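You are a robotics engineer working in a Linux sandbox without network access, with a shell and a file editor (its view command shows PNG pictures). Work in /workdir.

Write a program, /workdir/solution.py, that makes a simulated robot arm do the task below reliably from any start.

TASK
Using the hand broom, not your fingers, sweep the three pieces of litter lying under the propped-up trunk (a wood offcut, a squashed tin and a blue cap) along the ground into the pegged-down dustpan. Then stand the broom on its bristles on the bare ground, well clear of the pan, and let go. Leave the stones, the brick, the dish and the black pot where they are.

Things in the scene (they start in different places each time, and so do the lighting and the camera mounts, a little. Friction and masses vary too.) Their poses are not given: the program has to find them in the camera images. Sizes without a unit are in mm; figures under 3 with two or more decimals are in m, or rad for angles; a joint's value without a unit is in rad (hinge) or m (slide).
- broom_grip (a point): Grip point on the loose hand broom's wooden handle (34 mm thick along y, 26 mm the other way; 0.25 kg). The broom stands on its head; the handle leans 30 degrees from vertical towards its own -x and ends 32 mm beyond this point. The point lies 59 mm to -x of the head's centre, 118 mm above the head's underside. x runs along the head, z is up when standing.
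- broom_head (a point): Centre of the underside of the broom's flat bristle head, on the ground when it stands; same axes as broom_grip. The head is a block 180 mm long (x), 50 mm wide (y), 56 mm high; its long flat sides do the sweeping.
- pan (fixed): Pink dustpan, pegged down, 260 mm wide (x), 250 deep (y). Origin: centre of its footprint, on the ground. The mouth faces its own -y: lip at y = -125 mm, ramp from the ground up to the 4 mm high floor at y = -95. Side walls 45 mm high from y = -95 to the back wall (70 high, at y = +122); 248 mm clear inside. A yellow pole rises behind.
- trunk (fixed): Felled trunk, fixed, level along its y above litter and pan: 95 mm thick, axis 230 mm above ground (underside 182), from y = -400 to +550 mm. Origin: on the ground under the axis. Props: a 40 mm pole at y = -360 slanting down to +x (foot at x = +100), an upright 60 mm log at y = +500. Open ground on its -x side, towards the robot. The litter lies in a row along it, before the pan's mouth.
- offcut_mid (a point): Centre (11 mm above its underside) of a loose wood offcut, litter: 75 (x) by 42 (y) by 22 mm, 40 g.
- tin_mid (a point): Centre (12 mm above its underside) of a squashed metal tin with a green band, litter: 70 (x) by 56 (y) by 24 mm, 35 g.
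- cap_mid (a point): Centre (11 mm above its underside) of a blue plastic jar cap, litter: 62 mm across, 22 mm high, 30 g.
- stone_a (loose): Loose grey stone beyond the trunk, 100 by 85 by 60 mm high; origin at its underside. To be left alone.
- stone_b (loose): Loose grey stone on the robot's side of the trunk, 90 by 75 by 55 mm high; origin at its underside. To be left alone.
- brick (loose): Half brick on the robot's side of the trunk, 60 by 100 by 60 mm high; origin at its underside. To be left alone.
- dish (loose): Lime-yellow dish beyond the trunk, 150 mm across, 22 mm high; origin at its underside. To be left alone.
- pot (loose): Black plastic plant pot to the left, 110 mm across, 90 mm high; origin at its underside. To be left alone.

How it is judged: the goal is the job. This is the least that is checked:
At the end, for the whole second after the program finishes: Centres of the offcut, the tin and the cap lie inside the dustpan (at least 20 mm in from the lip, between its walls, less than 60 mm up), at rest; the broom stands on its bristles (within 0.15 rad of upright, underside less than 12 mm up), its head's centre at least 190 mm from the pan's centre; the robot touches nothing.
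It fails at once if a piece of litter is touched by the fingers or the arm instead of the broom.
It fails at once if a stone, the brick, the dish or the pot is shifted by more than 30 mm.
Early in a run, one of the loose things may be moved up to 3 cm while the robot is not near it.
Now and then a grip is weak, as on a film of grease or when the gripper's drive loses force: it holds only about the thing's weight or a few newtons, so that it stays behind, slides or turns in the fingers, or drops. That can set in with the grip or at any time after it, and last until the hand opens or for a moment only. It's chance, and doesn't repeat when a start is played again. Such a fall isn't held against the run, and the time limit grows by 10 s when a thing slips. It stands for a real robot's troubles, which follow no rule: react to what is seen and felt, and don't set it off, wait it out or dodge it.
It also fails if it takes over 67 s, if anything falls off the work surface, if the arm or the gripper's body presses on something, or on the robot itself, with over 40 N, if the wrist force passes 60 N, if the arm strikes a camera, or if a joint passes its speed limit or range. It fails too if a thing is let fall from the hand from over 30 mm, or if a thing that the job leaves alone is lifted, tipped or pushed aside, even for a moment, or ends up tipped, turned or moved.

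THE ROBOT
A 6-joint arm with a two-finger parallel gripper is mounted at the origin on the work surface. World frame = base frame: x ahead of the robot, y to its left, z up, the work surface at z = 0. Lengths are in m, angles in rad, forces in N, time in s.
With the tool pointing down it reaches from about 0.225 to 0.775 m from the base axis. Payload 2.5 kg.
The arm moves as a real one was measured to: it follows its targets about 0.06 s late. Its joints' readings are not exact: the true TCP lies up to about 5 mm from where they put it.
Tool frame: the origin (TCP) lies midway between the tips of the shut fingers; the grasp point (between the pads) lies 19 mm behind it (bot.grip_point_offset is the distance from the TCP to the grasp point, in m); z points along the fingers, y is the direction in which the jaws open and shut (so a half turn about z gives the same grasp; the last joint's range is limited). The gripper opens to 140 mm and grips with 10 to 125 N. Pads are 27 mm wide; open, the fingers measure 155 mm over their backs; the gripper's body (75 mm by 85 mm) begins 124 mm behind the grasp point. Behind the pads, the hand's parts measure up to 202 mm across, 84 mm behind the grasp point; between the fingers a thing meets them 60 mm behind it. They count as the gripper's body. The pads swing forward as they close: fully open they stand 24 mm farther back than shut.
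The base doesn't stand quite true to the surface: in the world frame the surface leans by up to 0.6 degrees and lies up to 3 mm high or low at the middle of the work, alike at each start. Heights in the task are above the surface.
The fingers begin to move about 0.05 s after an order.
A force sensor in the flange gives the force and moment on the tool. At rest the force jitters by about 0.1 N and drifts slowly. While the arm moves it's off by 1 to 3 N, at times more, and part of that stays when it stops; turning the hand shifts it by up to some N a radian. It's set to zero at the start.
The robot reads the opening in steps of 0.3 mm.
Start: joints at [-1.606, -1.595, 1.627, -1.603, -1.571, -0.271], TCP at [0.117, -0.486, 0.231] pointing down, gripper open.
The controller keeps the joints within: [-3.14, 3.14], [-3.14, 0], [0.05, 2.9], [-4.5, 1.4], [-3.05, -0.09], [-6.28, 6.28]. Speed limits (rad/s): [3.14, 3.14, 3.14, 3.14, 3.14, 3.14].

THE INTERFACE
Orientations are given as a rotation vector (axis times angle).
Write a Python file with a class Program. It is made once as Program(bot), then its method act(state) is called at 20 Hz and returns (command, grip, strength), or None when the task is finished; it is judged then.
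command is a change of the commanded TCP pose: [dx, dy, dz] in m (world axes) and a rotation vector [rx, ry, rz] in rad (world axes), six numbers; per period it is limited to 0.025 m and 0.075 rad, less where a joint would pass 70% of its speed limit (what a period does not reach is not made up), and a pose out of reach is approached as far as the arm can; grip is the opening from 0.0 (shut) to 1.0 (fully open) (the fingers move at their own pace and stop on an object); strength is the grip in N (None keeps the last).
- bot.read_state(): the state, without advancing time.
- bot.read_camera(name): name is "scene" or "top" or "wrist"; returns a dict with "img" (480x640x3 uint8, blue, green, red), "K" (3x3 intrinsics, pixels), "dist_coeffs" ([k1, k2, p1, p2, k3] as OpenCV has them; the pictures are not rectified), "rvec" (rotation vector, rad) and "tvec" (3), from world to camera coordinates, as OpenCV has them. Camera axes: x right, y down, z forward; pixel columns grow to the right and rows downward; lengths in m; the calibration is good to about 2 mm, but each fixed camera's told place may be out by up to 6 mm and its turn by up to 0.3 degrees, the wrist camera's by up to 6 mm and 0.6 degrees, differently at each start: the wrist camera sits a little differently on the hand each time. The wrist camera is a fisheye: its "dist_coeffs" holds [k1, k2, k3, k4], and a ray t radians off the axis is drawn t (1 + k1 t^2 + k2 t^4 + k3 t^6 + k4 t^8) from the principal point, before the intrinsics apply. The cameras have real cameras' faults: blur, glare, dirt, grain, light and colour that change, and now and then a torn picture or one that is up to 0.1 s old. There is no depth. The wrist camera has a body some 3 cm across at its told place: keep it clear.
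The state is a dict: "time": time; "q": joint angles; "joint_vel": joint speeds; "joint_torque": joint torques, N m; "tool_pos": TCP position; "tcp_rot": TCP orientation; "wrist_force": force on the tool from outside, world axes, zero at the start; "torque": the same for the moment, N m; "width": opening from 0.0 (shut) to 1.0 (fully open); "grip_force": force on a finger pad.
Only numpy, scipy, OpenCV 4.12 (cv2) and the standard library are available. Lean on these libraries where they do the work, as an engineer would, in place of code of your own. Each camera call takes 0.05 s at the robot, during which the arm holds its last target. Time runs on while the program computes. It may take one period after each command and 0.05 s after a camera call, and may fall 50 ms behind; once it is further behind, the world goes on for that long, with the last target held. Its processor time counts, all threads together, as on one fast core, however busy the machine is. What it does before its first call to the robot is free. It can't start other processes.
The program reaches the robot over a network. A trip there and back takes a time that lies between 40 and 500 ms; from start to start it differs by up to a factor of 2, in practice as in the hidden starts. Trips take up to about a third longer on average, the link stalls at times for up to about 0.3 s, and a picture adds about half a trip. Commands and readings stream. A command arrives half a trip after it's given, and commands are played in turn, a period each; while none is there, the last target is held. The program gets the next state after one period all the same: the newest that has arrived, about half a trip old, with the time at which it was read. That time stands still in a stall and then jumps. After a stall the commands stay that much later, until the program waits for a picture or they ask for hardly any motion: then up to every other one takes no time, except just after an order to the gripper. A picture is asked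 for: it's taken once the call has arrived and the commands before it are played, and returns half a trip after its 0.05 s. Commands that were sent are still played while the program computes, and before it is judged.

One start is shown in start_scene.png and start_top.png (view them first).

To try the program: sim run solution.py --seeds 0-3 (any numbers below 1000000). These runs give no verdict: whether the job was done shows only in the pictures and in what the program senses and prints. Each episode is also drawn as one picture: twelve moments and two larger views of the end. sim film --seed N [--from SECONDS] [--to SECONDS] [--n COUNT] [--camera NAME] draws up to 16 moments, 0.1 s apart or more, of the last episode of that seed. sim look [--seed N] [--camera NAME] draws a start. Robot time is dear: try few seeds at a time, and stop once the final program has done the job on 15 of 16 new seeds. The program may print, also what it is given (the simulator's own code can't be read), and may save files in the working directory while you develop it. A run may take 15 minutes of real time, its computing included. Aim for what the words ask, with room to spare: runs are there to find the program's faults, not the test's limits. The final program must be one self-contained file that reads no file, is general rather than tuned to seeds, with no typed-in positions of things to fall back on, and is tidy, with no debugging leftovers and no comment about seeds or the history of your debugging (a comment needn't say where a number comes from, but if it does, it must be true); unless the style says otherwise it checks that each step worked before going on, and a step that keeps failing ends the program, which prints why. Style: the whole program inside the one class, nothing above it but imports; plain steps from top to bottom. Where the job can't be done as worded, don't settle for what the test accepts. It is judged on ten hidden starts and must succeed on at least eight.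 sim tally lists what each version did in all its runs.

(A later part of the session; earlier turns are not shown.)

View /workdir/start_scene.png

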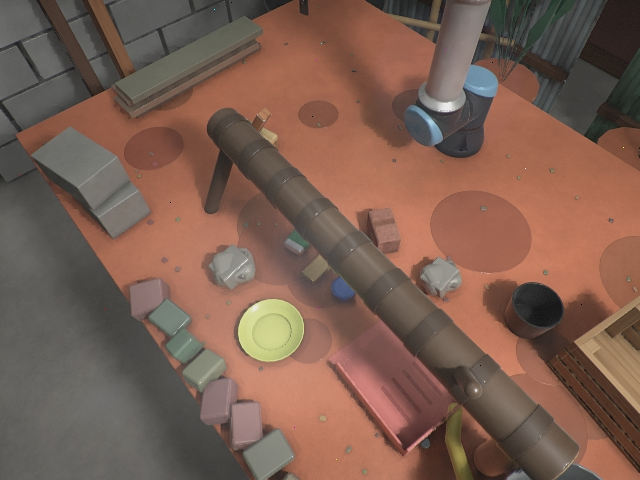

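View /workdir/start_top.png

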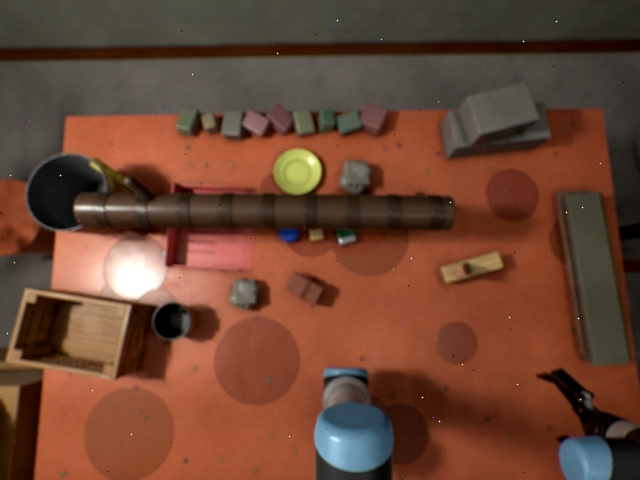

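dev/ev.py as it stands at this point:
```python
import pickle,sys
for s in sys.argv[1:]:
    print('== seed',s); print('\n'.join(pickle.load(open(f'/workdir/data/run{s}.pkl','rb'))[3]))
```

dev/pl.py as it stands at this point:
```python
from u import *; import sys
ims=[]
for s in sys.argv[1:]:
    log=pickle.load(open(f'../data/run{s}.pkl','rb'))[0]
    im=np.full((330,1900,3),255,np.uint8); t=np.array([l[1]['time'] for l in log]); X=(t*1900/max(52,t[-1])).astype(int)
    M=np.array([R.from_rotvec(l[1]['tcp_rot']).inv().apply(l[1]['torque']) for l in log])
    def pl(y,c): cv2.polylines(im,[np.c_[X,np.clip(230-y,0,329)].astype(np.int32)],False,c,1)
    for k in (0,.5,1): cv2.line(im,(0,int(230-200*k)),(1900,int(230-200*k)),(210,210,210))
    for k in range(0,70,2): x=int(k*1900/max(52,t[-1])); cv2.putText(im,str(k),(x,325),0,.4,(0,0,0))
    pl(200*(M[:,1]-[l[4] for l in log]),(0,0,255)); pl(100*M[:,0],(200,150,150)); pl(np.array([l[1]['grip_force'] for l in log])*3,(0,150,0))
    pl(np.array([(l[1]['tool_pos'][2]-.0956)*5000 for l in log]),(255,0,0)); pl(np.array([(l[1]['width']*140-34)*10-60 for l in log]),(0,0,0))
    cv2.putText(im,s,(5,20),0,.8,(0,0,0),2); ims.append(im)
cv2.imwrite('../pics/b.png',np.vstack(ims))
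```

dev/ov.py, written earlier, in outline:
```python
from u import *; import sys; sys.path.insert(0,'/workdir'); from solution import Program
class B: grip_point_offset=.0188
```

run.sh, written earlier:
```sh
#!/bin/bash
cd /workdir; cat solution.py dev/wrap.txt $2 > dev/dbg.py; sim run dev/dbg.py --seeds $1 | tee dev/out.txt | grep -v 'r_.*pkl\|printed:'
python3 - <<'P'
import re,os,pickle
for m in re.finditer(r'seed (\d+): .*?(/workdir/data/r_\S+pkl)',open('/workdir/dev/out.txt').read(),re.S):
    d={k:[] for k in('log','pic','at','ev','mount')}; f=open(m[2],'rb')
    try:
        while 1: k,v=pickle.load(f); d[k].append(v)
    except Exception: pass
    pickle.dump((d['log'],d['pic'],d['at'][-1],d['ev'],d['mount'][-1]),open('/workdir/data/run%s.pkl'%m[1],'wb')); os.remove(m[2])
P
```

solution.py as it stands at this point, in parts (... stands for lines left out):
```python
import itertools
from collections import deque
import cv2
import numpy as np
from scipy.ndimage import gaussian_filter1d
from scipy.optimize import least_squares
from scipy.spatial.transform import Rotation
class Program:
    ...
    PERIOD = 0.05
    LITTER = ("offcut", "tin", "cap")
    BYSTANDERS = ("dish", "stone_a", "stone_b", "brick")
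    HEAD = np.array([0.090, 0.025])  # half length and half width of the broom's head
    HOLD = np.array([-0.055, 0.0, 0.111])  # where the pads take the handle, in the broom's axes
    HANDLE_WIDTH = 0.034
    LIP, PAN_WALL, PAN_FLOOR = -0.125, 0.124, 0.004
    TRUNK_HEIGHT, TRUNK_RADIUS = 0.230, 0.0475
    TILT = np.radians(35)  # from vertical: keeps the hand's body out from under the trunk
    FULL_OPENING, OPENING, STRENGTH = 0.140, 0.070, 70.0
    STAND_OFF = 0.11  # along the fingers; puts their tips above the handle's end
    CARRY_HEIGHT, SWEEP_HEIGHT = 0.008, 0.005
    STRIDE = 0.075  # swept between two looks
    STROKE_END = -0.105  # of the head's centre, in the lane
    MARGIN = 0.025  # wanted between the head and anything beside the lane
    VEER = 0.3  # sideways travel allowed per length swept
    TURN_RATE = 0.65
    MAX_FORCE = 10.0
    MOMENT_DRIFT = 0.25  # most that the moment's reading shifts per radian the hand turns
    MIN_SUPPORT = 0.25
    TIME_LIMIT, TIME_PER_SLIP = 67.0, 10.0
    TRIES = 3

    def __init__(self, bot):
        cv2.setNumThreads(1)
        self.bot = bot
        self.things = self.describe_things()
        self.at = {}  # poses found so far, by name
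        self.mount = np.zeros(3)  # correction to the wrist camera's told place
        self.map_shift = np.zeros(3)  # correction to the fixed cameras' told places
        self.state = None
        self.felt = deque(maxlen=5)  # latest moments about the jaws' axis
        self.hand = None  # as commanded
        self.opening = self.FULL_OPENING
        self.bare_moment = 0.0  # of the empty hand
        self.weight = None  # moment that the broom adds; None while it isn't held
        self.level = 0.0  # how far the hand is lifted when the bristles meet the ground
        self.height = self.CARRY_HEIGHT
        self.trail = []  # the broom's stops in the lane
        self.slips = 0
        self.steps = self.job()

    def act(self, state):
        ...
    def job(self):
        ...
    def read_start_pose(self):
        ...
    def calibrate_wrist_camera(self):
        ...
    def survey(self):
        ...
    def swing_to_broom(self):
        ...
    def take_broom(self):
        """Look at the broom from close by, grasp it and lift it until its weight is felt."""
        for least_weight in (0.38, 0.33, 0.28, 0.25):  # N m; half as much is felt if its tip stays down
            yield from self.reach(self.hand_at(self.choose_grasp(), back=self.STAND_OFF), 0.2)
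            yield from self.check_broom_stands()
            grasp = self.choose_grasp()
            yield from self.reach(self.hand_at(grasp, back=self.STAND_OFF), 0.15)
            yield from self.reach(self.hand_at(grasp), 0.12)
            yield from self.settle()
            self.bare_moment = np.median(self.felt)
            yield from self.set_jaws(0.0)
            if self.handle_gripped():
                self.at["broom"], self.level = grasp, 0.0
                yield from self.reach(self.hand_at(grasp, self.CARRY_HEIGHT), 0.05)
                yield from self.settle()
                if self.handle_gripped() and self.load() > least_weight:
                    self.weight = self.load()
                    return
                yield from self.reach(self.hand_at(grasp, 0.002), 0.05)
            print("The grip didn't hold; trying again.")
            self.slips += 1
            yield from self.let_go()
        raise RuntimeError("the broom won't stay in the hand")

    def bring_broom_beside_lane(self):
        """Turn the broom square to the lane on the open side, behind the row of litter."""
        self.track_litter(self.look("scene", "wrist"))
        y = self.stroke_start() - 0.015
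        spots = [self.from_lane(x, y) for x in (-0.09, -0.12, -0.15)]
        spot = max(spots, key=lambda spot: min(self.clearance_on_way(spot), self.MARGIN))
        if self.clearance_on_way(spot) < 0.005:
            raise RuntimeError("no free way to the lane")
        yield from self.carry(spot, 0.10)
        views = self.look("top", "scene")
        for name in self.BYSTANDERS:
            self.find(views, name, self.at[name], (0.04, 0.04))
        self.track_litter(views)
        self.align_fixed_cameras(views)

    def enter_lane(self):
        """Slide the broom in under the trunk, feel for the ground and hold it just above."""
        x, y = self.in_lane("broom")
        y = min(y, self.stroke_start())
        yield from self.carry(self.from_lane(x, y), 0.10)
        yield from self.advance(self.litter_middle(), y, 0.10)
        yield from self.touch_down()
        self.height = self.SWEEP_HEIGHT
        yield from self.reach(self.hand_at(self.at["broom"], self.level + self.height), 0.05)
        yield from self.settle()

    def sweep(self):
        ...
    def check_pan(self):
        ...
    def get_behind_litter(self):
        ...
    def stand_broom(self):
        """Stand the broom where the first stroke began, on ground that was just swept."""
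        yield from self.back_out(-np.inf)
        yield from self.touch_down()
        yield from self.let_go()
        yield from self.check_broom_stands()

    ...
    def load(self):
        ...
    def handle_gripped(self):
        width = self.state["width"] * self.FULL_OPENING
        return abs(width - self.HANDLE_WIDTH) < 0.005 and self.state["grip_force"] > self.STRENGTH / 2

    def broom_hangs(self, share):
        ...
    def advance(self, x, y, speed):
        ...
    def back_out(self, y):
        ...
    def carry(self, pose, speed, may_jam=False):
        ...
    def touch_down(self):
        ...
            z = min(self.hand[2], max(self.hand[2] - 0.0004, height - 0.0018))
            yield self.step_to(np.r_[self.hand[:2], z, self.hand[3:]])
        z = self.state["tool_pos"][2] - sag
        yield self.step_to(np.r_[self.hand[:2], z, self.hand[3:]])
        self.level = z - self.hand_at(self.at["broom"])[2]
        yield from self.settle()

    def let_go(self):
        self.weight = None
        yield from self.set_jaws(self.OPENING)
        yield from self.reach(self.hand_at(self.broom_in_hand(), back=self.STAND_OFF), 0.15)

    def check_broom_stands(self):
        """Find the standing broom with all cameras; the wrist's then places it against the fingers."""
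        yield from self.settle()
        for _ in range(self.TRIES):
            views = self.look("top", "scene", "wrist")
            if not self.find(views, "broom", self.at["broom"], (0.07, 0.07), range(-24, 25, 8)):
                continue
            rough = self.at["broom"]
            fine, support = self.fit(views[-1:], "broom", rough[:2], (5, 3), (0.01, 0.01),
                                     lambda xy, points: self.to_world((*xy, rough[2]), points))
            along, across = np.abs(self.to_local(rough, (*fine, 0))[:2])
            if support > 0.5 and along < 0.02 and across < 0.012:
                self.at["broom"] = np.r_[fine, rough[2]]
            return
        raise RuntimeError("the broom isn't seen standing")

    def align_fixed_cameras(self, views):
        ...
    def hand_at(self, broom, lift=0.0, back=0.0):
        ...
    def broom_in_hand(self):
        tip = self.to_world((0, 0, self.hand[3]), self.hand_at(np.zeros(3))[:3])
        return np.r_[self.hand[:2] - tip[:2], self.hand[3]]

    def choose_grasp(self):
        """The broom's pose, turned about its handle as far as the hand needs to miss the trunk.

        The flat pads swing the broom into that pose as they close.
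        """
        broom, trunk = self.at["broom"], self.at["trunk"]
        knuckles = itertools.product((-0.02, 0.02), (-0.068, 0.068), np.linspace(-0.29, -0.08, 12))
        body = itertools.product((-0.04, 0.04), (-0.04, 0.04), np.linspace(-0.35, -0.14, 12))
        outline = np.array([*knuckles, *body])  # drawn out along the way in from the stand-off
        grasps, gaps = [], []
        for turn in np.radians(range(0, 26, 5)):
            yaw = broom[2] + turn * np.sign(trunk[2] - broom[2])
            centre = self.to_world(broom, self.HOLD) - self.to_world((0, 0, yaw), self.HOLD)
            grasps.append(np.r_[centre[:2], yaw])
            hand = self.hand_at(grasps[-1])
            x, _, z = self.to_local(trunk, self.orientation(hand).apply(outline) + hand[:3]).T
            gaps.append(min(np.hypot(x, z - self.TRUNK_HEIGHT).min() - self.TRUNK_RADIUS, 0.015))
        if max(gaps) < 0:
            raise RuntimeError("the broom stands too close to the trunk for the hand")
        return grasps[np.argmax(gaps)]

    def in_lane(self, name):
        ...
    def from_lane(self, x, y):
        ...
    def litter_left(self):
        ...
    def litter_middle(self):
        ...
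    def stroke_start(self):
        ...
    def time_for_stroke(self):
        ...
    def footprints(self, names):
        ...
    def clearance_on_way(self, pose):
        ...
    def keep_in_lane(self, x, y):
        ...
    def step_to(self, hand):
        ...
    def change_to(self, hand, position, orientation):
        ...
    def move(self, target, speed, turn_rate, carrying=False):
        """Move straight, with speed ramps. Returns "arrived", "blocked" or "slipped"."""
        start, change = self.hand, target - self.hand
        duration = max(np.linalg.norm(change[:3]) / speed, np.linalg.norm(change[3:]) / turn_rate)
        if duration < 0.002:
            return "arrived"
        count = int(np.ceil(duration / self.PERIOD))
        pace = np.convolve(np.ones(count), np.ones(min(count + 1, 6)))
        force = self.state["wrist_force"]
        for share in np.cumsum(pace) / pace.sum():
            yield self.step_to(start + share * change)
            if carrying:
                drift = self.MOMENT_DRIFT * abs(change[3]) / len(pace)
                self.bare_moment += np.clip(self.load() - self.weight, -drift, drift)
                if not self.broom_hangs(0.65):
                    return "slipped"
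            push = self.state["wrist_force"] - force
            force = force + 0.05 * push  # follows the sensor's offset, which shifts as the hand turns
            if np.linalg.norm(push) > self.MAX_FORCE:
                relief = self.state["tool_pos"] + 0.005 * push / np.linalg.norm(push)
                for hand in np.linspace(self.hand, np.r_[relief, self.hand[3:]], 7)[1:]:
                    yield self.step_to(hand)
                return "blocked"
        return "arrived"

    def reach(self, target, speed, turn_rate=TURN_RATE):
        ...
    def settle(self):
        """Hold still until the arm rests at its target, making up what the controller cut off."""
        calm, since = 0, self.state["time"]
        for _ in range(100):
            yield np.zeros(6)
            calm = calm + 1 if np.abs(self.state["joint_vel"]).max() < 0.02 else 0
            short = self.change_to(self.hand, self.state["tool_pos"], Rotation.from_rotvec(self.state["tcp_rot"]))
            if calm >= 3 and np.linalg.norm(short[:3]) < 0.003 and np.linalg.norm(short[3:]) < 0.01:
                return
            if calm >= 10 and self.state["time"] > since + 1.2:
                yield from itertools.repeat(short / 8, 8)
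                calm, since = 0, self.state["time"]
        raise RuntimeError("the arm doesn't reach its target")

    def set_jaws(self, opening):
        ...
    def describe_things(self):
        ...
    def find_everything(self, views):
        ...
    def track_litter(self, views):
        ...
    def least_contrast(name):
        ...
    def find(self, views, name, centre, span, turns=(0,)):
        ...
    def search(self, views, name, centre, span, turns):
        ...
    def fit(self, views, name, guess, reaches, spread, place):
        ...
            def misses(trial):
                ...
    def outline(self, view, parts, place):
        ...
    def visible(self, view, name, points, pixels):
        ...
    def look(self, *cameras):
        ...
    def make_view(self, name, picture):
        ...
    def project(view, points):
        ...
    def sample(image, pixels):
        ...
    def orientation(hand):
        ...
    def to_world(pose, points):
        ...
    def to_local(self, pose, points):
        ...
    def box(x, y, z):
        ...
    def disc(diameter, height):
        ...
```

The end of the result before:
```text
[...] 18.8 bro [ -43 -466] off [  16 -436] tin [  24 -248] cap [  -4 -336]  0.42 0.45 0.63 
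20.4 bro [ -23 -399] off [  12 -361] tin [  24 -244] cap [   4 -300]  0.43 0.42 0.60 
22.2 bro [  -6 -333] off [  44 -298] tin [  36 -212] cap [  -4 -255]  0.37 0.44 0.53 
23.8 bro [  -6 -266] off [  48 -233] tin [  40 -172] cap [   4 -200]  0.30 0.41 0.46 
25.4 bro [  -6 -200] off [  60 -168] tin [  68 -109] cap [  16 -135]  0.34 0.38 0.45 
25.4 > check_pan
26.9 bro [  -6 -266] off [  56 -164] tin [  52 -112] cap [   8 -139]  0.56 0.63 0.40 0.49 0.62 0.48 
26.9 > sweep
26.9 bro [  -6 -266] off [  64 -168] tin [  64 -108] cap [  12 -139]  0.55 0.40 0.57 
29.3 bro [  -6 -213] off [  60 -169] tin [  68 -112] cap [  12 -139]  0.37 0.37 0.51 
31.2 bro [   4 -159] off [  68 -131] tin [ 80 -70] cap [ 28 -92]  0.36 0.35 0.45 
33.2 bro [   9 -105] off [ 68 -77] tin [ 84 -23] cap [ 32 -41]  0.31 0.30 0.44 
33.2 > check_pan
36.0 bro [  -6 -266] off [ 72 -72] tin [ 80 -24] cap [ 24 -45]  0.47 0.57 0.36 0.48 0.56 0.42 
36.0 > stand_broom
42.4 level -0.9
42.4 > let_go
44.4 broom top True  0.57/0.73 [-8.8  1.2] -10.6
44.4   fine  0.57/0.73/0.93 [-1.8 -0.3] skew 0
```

```bash
cd /workdir; python3 - <<'E'
s=open('solution.py').read()
def rep(a,b):
    global s
    assert s.count(a)==1,a
    s=s.replace(a,b)
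rep('''                yield from self.touch_down()
                yield from self.let_go()
                yield from self.take_broom()
''','''                yield from self.retake_broom()
''')
rep('''    def let_go(self):''','''    def retake_broom(self):
        yield from self.touch_down()
        yield from self.let_go()
        yield from self.take_broom()

    def let_go(self):''')
rep('''                self.at["broom"], self.level = grasp, 0.0
''','''                self.askew = abs(grasp[2] - self.at["broom"][2]) > 0.1
                self.at["broom"], self.level = grasp, 0.0
''')
rep('''        yield from self.carry(spot, 0.10)
''','''        yield from self.carry(spot, 0.10)
        if self.askew:
            yield from self.retake_broom()
''')
rep('''        self.level = 0.0  #''','''        self.askew = False  # whether it was grasped at an angle
        self.level = 0.0  #''')
rep("The flat pads swing the broom into that pose as they close.","The flat pads swing the broom most of the way into that pose as they close.")
open('solution.py','w').write(s)
E
dev/run.sh 12-17; python3 dev/ev.py 12 13 14 15 16 17 | grep -v '> \|^[0-9.]* bro \['; cd dev; python3 pl.py 12 13 14 15 16 17
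```

View /workdir/pics/b.png

```text
seed 12: ran (17.07 s, 0.55 s of it while the program computed)
  peaks (forces smoothed over 0.04 s; joint_speed as a share of its limit): {'wrist_N': 38.33, 'joint_speed': 0.49}
    The grip didn't hold; trying again.
    Stopped: the hand ran into something.
    final {'offcut': [28.0, -388.0], 'tin': [-8.0, -300.0], 'cap': [8.0, -208.0], 'broom': [-32.0, -648.0]}
seed 13: ran (41.72 s, 0.69 s of it while the program computed)
  peaks (forces smoothed over 0.04 s; joint_speed as a share of its limit): {'wrist_N': 16.12, 'joint_speed': 0.49}
    Done: the litter is in the pan and the broom stands clear of it.
    final {'offcut': [-8.0, -53.0], 'tin': [16.0, -8.0], 'cap': [68.0, -50.0], 'broom': [-17.0, -531.0]}
seed 14: ran (39.78 s, 0.7 s of it while the program computed)
  peaks (forces smoothed over 0.04 s; joint_speed as a share of its limit): {'wrist_N': 12.87, 'joint_speed': 0.47}
    Done: the litter is in the pan and the broom stands clear of it.
    final {'offcut': [8.0, -52.0], 'tin': [-56.0, -36.0], 'cap': [24.0, -0.0], 'broom': [-54.0, -514.0]}
seed 15: ran (43.4 s, 0.68 s of it while the program computed)
  peaks (forces smoothed over 0.04 s; joint_speed as a share of its limit): {'wrist_N': 14.25, 'joint_speed': 0.48}
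    Done: the litter is in the pan and the broom stands clear of it.
    final {'offcut': [24.0, -52.0], 'tin': [-40.0, -36.0], 'cap': [24.0, -4.0], 'broom': [-42.0, -488.0]}
seed 16: ran (19.59 s, 0.48 s of it while the program computed)
  peaks (forces smoothed over 0.04 s; joint_speed as a share of its limit): {'wrist_N': 36.54, 'joint_speed': 0.46}
    Stopped: the hand ran into something.
    final {'offcut': [-32.0, -376.0], 'tin': [-24.0, -288.0], 'cap': [-4.0, -200.0], 'broom': [-65.0, -482.0]}
seed 17: ran (37.31 s, 0.67 s of it while the program computed)
  peaks (forces smoothed over 0.04 s; joint_speed as a share of its limit): {'wrist_N': 10.92, 'joint_speed': 0.47}
    Done: the litter is in the pan and the broom stands clear of it.
    final {'offcut': [20.0, 4.0], 'tin': [28.0, -52.0], 'cap': [-28.0, -44.0], 'broom': [-47.0, -512.0]}
seed 12 drawn, picture: /workdir/pics/film_32_12.png
seed 13 drawn, picture: /workdir/pics/film_32_13.png
seed 14 drawn, picture: /workdir/pics/film_32_14.png
seed 15 drawn, picture: /workdir/pics/film_32_15.png
seed 16 drawn, picture: /workdir/pics/film_32_16.png
seed 17 drawn, picture: /workdir/pics/film_32_17.png
6 run
== seed 12
5.5 broom top True  0.55/0.82 [ -2.9 -13.3] 0.9
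5.5   fine  0.55/0.82/0.85 [  2.8 -12.2] skew 25
11.9 broom top True  0.53/0.79 [-2.7  4.2] 4.2
11.9   fine  0.53/0.79/0.82 [2.4 4.6] skew 20
15.6 move blocked load 0.55 of None 37.263999999999996 67.47838693632843 [ 1.7  2.3 -2.6]
== seed 13
5.4 broom top True  0.54/0.91 [ 22.1 -22.2] 1.7
5.4   fine  0.54/0.91/0.94 [ 29.4 -25.2] skew 0
9.6 weight 0.56 mount [ 4.9  1.8 -3.5]
12.0 shift [ 7.6 -2.2  0. ] /0.84
16.6 level -1.4
37.6 level -1.5
39.4 broom top True  0.53/0.88 [-3.3  0.4] -0.0
39.4   fine  0.53/0.88/0.87 [-3.9 -0.7] skew 0
== seed 14
5.4 broom top True  0.59/0.88 [21.3 13.5] 0.5
5.4   fine  0.59/0.88/0.95 [25.6 10. ] skew 0
9.3 weight 0.49 mount [ 2.8  3.9 -1.8]
12.0 shift [ 4.1 -3.7  0. ] /0.86
15.9 level -1.8
35.8 level -1.8
37.5 broom top True  0.53/0.88 [-1.  -0.5] 1.6
37.5   fine  0.53/0.88/0.86 [-1.2 -2.2] skew 0
== seed 15
5.7 broom top True  0.51/0.70 [ 6.8 20.6] -0.2
5.7   fine  0.51/0.70/0.79 [10.5 16.2] skew 0
10.4 weight 0.49 mount [-3.6  2.2 -6.4]
13.3 shift [ 8.2 -4.2  0. ] /0.90
17.9 level -1.6
39.1 level -1.6
41.0 broom top True  0.56/0.86 [-1.9 -1.5] 1.6
41.0   fine  0.56/0.86/0.90 [-1.9 -3.1] skew 0
== seed 16
5.9 broom top True  0.45/0.73 [28.8 -7.9] 0.7
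5.9   fine  0.45/0.73/0.89 [28.5 -7.3] skew 0
10.3 weight 0.44 mount [ 0.8  5.1 -3.2]
13.4 shift [10.3  6.   0. ] /0.61
17.7 level -2.0
18.1 move blocked load 0.39 of 0.44476430606504636 33.153999999999996 68.41348886489868 [-3.   3.7 -2.8]
== seed 17
5.2 broom top True  0.51/0.83 [ 18.7 -10.2] 1.8
5.2   fine  0.51/0.83/0.95 [ 22.  -10.6] skew 0
9.0 weight 0.42 mount [ 0.7 -0.3 -7.3]
11.1 shift [ 0.5 -3.   0. ] /0.71
14.6 level -1.3
33.5 level -1.4
35.2 broom top True  0.56/0.87 [-5.2  1. ] 0.7
35.2   fine  0.56/0.87/0.93 [-2.9  0.7] skew 0
```

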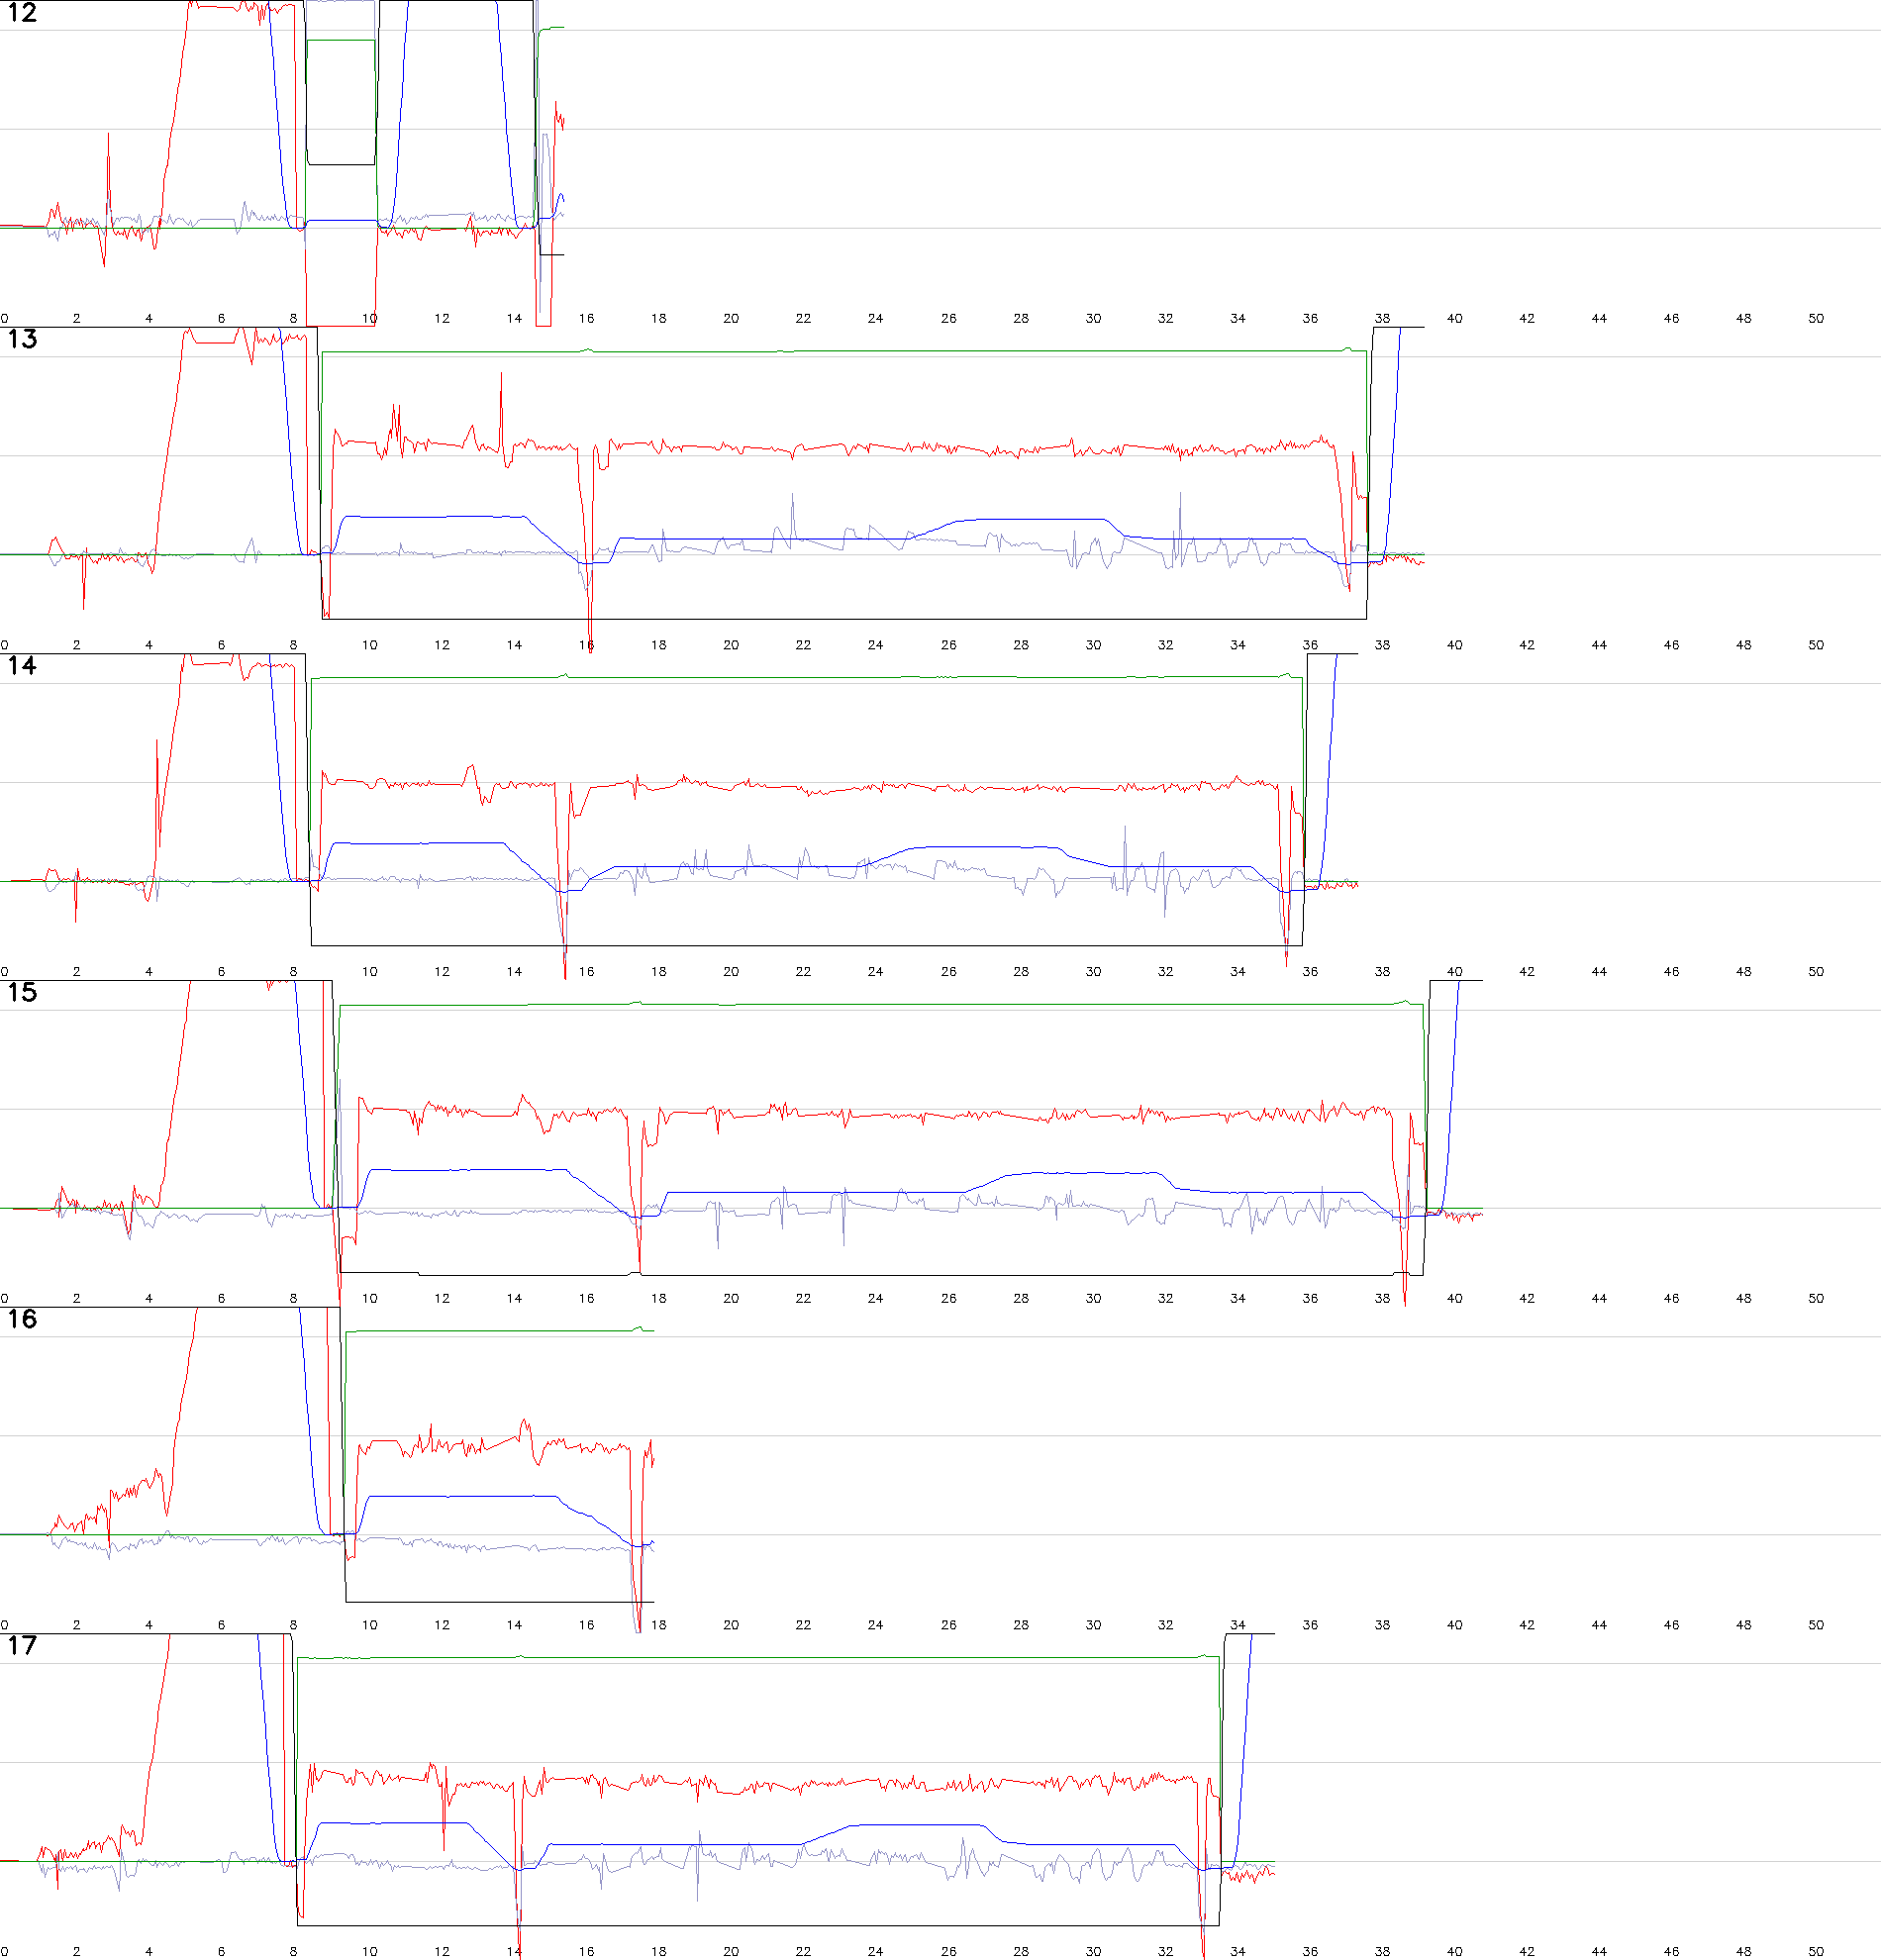

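```bash
cd /workdir/dev; python3 - <<'E'
from ov import *
log=pickle.load(open('../data/run16.pkl','rb'))[0]
for t,st,h,w,b in log[-26:]: print(t,'%.2f cmd %.2f z %.2f'%(st['time'],1000*h[2],1000*st['tool_pos'][2]),st['wrist_force'].round(1),'%.2f'%(R.from_rotvec(st['tcp_rot']).inv().apply(st['torque'])[1]-b))
log,pics,at,ev,mount=pickle.load(open('../data/run12.pkl','rb'))
for t,st,h,w,b in log:
    if 8.1<st['time']<8.6 or 14.4<st['time']<15.1: print('%.2f'%st['time'],st['wrist_force'].round(1),'%.1f'%(140*st['width']),st['grip_force'])
p=Program(B()); p.mount=mount
for x in pics:
    a=x[5]
    if 'broom' in a and x[1]=='top': print(x[4]['time'],a['trunk'],a['broom'],p.to_local(a['trunk'],a['broom'])[:2],np.degrees(a['broom'][2]-a['trunk'][2]))
E
cd ..; sim film --seed 12 --from 5.3 --to 11.5 --n 9 --camera wrist
```

View /workdir/pics/film_32_12.png

```text
touch 16.83 cmd 95.24 z 96.71 [-2.5  3.3 -2.3] 0.41
touch 16.89 cmd 94.84 z 96.26 [-2.9  2.6 -2.8] 0.42
touch 16.93 cmd 94.52 z 96.03 [-2.6  3.5 -3.1] 0.43
touch 16.98 cmd 94.32 z 95.83 [-2.9  3.4 -3. ] 0.43
touch 17.02 cmd 94.17 z 95.68 [-2.5  3.7 -3. ] 0.43
touch 17.09 cmd 93.87 z 95.38 [-2.4  3.6 -3.2] 0.44
touch 17.13 cmd 93.59 z 95.10 [-2.7  4.  -3.7] 0.46
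touch 17.18 cmd 93.19 z 94.70 [-2.6  3.8 -3.2] 0.44
touch 17.24 cmd 92.80 z 94.31 [-2.4  3.8 -3.3] 0.45
touch 17.29 cmd 92.56 z 94.07 [-2.4  3.7 -2.5] 0.44
touch 17.34 cmd 92.38 z 93.89 [-2.6  4.2 -2.9] 0.43
touch 17.38 cmd 92.17 z 93.68 [-3.1  4.1 -3. ] 0.44
touch 17.42 cmd 91.99 z 93.50 [-2.6  4.  -2.7] 0.41
touch 17.46 cmd 93.63 z 93.34 [-2.5  5.   0.8] 0.04
touch 17.51 cmd 93.63 z 93.23 [-3.3  5.6  4.9] -0.22
touch 17.58 cmd 93.63 z 93.13 [-4.9  7.5  8.8] -0.32
touch 17.62 cmd 93.63 z 93.10 [-5.3  7.5 10.4] -0.37
enter_lane 17.69 cmd 94.05 z 93.05 [-5.3  7.5 12.4] -0.55
enter_lane 17.73 cmd 94.88 z 93.10 [-5.   7.1  9.6] -0.25
enter_lane 17.78 cmd 93.85 z 93.41 [-2.4  3.8 -2. ] 0.31
enter_lane 17.83 cmd 92.81 z 93.51 [-2.4  3.6 -3.1] 0.42
enter_lane 17.89 cmd 91.77 z 93.48 [-2.4  3.5 -3.2] 0.39
enter_lane 17.94 cmd 90.74 z 93.49 [-2.   3.3 -3.6] 0.43
enter_lane 17.98 cmd 89.70 z 93.69 [-2.4  3.4 -3.8] 0.48
enter_lane 18.03 cmd 88.67 z 94.23 [-2.9  3.9 -1.9] 0.34
enter_lane 18.08 cmd 88.67 z 93.95 [-3.   3.7 -2.8] 0.38
8.14 [1.6 0.4 0.9] 69.9 0.0
8.18 [1.8 0.6 0.7] 69.9 0.0
8.23 [1.7 1.4 0.5] 69.9 0.0
8.28 [1.5 1.1 0.9] 69.9 0.0
8.34 [1.6 1.  0.6] 69.9 0.0
8.39 [2.  0.6 0.5] 69.0 0.0
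8.43 [2.4 1.8 1.3] 60.0 0.31543716264422983
8.48 [-4.8  3.4 17. ] 49.0 50.98260860649589
8.51 [-1.7  2.8 15.3] 46.9 63.328423282073345
8.55 [-2.8  3.6 13.6] 46.3 63.09738678549293
14.45 [1.8 1.2 0.5] 69.9 0.0
14.51 [1.6 1.1 0.6] 69.9 0.0
14.54 [1.7 0.8 0.7] 69.9 0.0
14.59 [1.7 1.  0.4] 69.9 0.0
14.65 [1.8 1.  0.6] 69.9 0.0
14.71 [1.9 0.8 0.7] 69.9 0.0
14.74 [1.7 1.1 0.8] 64.1 0.0
14.80 [-0.6  2.7  3.6] 49.9 8.079213373907805
14.82 [-3.9  1.5 14.3] 46.6 37.593895335521665
14.87 [-4.3  2.5 18.9] 41.4 63.79979702108585
14.92 [ 4.3  1.7 12.3] 37.3 66.21114618575518
15.01 [ 0.1 -0.8 13.3] 37.3 66.69705008016251
15.06 [ 0.2 -0.4 13.2] 37.3 66.69834764854102
15.09 [ 0.1 -0.8 13.4] 37.3 66.69904010662208
5.55 [ 0.6009  0.1223 -0.0881] [ 0.4878 -0.2778 -1.5359] [-0.0774 -0.4085] -82.95326714657739
11.9417 [ 0.6009  0.1223 -0.0881] [ 0.4758 -0.281  -1.5202] [-0.0892 -0.4128] -82.05412242106398
picture: /workdir/pics/part_2_12.png
```

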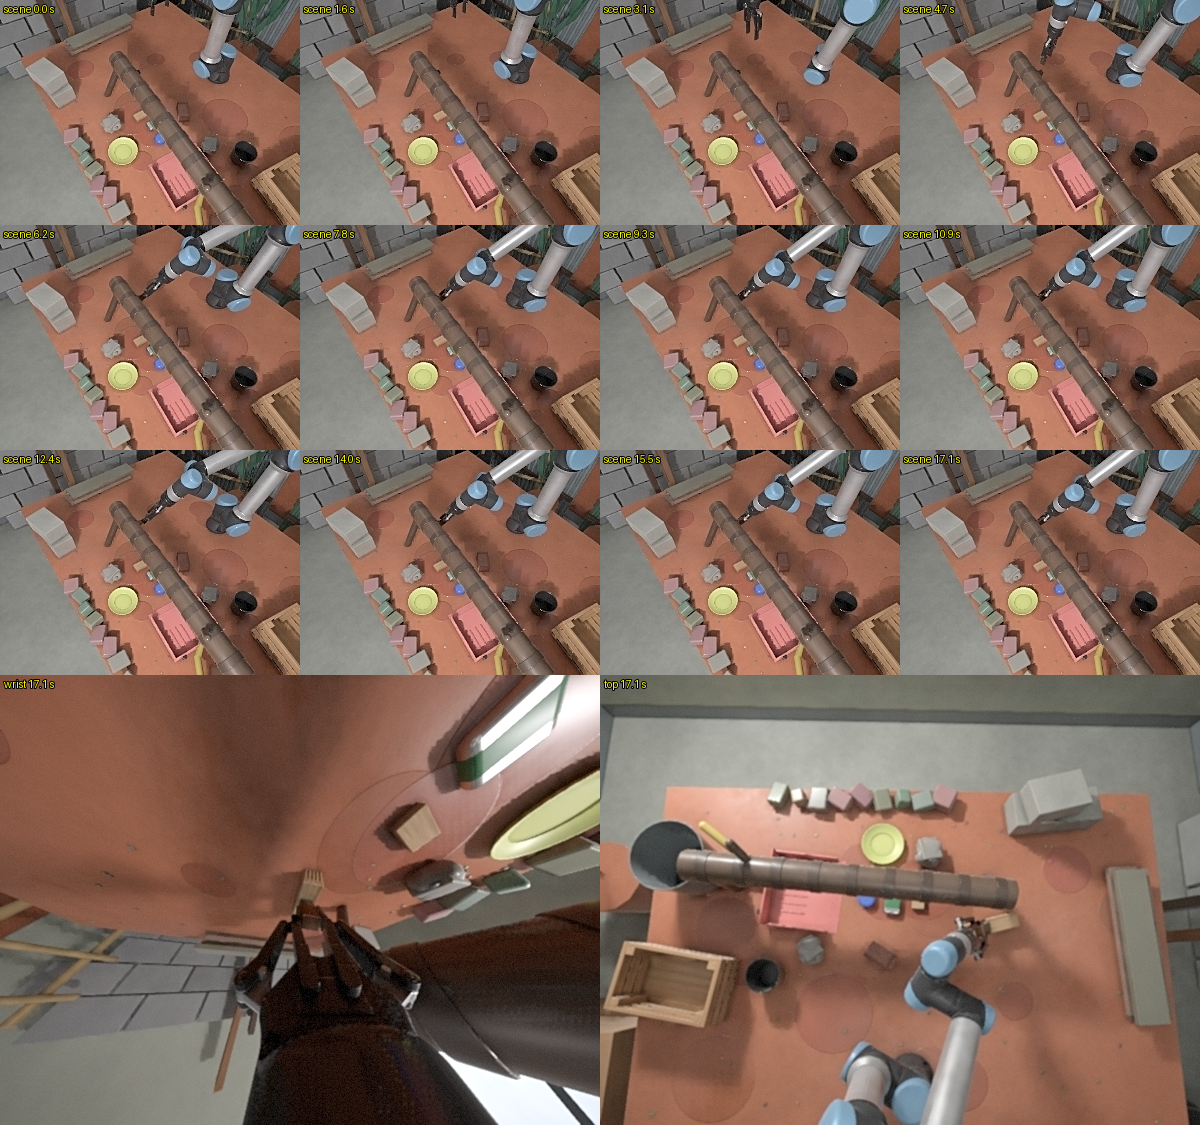

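```bash
cd /workdir; python3 - <<'E'
s=open('solution.py').read()
def rep(a,b):
    global s
    assert s.count(a)==1,a
    s=s.replace(a,b)
def span(a,b): return s[s.index(a):s.index(b)]
rep(span('        force = self.state["wrist_force"]\n','                relief ='),'''        turn = np.linalg.norm(change[3:]) / len(pace)
        limit = self.MAX_FORCE + np.linalg.norm(self.state["wrist_force"] - self.free_force)
        for share in np.cumsum(pace) / pace.sum():
            yield self.step_to(start + share * change)
            push = self.state["wrist_force"] - self.free_force
            drift = 0.03 + self.FORCE_DRIFT * turn
            self.free_force += np.clip(push, -drift, drift)
            if carrying:
                drift = self.MOMENT_DRIFT * turn
                self.bare_moment += np.clip(self.load() - self.weight, -drift, drift)
            if np.linalg.norm(push) > limit:
''')
rep('''                return "blocked"
''','''                return "blocked"
            if carrying and not self.broom_hangs(0.65):
                return "slipped"
''')
rep("    MOMENT_DRIFT = 0.25  # most that the moment's reading shifts per radian the hand turns","    FORCE_DRIFT, MOMENT_DRIFT = 7.0, 0.25  # most that their readings shift per radian the hand turns")
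rep("""        self.bare_moment = 0.0  #""","""        self.free_force = np.zeros(3)  # the force read while nothing is touched
        self.bare_moment = 0.0  #""")
rep("""        for _ in range(100):
            yield np.zeros(6)
""","""        yield from itertools.repeat(np.zeros(6), 4)  # readings lag behind commands
        for _ in range(100):
            yield np.zeros(6)
""")
rep('''        width = self.state["width"] * self.FULL_OPENING
        return abs(width - self.HANDLE_WIDTH) < 0.005 and self.state["grip_force"] > self.STRENGTH / 2
''','''        excess = self.state["width"] * self.FULL_OPENING - self.HANDLE_WIDTH
        return -0.005 < excess < (0.018 if self.askew else 0.005) and self.state["grip_force"] > self.STRENGTH / 2
''')
rep('''                self.askew = abs(grasp[2] - self.at["broom"][2]) > 0.1
''','')
rep('''            self.bare_moment = np.median(self.felt)
''','''            self.bare_moment = np.median(self.felt)
            self.askew = abs(grasp[2] - self.at["broom"][2]) > 0.05
''')
rep("y = self.stroke_start() - 0.015","y = self.stroke_start() - (0.04 if self.askew else 0.015)")
rep("(0.07, 0.07), range(-24, 25, 8)","(0.07, 0.07), range(-32, 33, 8)")
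rep("(-0.02, 0.02), (-0.068, 0.068)","(-0.015, 0.015), (-0.067, 0.067)")
rep("self.TRUNK_RADIUS, 0.015))","self.TRUNK_RADIUS, 0.012))")
rep("The flat pads swing the broom most of the way into that pose as they close.","Held askew like that, it can be carried to open ground and taken squarely there.")
rep("The broom's pose, turned about its handle as far as the hand needs to miss the trunk.","The broom's pose, turned about its handle as far as the hand needs to miss the trunk.")
open('solution.py','w').write(s)
E
dev/run.sh 12,16,18,19; python3 dev/ev.py 12 16 18 19 | grep -v '^[0-9.]* bro \['; cd dev; python3 pl.py 12 16 18 19
```

View /workdir/pics/b.png

```text
seed 12: ran (49.21 s, 0.76 s of it while the program computed)
  peaks (forces smoothed over 0.04 s; joint_speed as a share of its limit): {'wrist_N': 15.7, 'joint_speed': 0.49}
    Done: the litter is in the pan and the broom stands clear of it.
    final {'offcut': [44.0, -60.0], 'tin': [-16.0, -44.0], 'cap': [-72.0, -44.0], 'broom': [-31.0, -515.0]}
seed 16: ran (42.04 s, 0.69 s of it while the program computed)
  peaks (forces smoothed over 0.04 s; joint_speed as a share of its limit): {'wrist_N': 12.85, 'joint_speed': 0.46}
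    Done: the litter is in the pan and the broom stands clear of it.
    final {'offcut': [20.0, -48.0], 'tin': [8.0, 4.0], 'cap': [8.0, 60.0], 'broom': [-71.0, -483.0]}
seed 18: ran (38.74 s, 0.75 s of it while the program computed)
  peaks (forces smoothed over 0.04 s; joint_speed as a share of its limit): {'wrist_N': 11.92, 'joint_speed': 0.49}
    Done: the litter is in the pan and the broom stands clear of it.
    final {'offcut': [32.0, -57.0], 'tin': [-48.0, -24.0], 'cap': [48.0, -16.0], 'broom': [-29.0, -407.0]}
seed 19: ran (40.01 s, 0.72 s of it while the program computed)
  peaks (forces smoothed over 0.04 s; joint_speed as a share of its limit): {'wrist_N': 14.34, 'joint_speed': 0.48}
    Done: the litter is in the pan and the broom stands clear of it.
    final {'offcut': [-24.0, -35.0], 'tin': [20.0, -64.0], 'cap': [32.0, -0.0], 'broom': [-33.0, -514.0]}
seed 12 drawn, picture: /workdir/pics/film_36_12.png
seed 16 drawn, picture: /workdir/pics/film_36_16.png
seed 18 drawn, picture: /workdir/pics/film_36_18.png
seed 19 drawn, picture: /workdir/pics/film_36_19.png
4 run
== seed 12
3.8 > take_broom
5.5 broom top True  0.55/0.80 [ -2.9 -13.3] 0.9
5.5   fine  0.55/0.80/0.86 [  2.9 -12.4] skew 20
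9.4 weight 0.63 mount [ 1.2  1.  -5.7]
9.4 > bring_broom_beside_lane
14.3 level -0.6
14.3 > let_go
15.6 > take_broom
16.0 broom top True  0.48/0.75 [-5.7  3.6] -9.7
16.0   fine  0.48/0.75/0.81 [-6. -0.] skew 0
20.3 weight 0.61 mount [ 1.2  1.  -5.7]
20.3 shift [ 0.5 -4.9  0. ] /0.74
20.3 > enter_lane
24.7 level 0.2
25.4 > sweep
36.3 > check_pan
38.9 > stand_broom
45.1 level 0.2
45.1 > let_go
46.8 broom top True  0.48/0.81 [ 0.6 -1.8] 0.8
46.8   fine  0.48/0.81/0.83 [ 0.9 -2.7] skew 0
== seed 16
4.3 > take_broom
5.9 broom top True  0.45/0.78 [28.7 -8.2] 0.4
5.9   fine  0.45/0.78/0.89 [28.  -7.7] skew 0
10.3 weight 0.46 mount [ 0.8  5.1 -3.2]
10.3 > bring_broom_beside_lane
13.5 shift [8.2 6.4 0. ] /0.57
13.5 > enter_lane
17.9 level -1.9
18.6 > sweep
29.5 > check_pan
31.7 > stand_broom
37.7 level -2.0
37.7 > let_go
39.6 broom top True  0.46/0.70 [-3.7  0.3] 1.2
39.6   fine  0.46/0.70/0.84 [-5. -0.] skew 0
== seed 18
3.7 > take_broom
5.5 broom top True  0.50/0.56 [-18.6  13.2] 9.7
5.5   fine  0.50/0.56/0.76 [-10.2  13. ] skew 0
9.9 weight 0.58 mount [ 2.2  5.4 -3.6]
9.9 > bring_broom_beside_lane
12.7 shift [ 6.1 -4.5  0. ] /0.76
12.7 > enter_lane
17.2 level -1.0
17.9 > sweep
26.8 > check_pan
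29.0 > stand_broom
34.5 level -1.1
34.5 > let_go
36.4 broom top True  0.50/0.76 [-5.5  2.8] 1.5
36.4   fine  0.50/0.76/0.76 [-6.4  1. ] skew 0
== seed 19
3.8 > take_broom
5.5 broom top True  0.52/0.75 [ 6.7 19.1] 3.0
5.5   fine  0.52/0.75/0.92 [11.9 15.4] skew 0
9.3 weight 0.45 mount [-1.7  3.  -1.8]
9.3 > bring_broom_beside_lane
11.7 shift [ 3.8 -5.6  0. ] /0.80
11.7 > enter_lane
16.3 level -1.3
16.9 > sweep
27.6 > check_pan
29.9 > stand_broom
36.1 level -1.4
36.1 > let_go
37.8 broom top True  0.45/0.70 [-7.   2.8] 0.3
37.8   fine  0.45/0.70/0.67 [-9.5  0.5] skew 0
```

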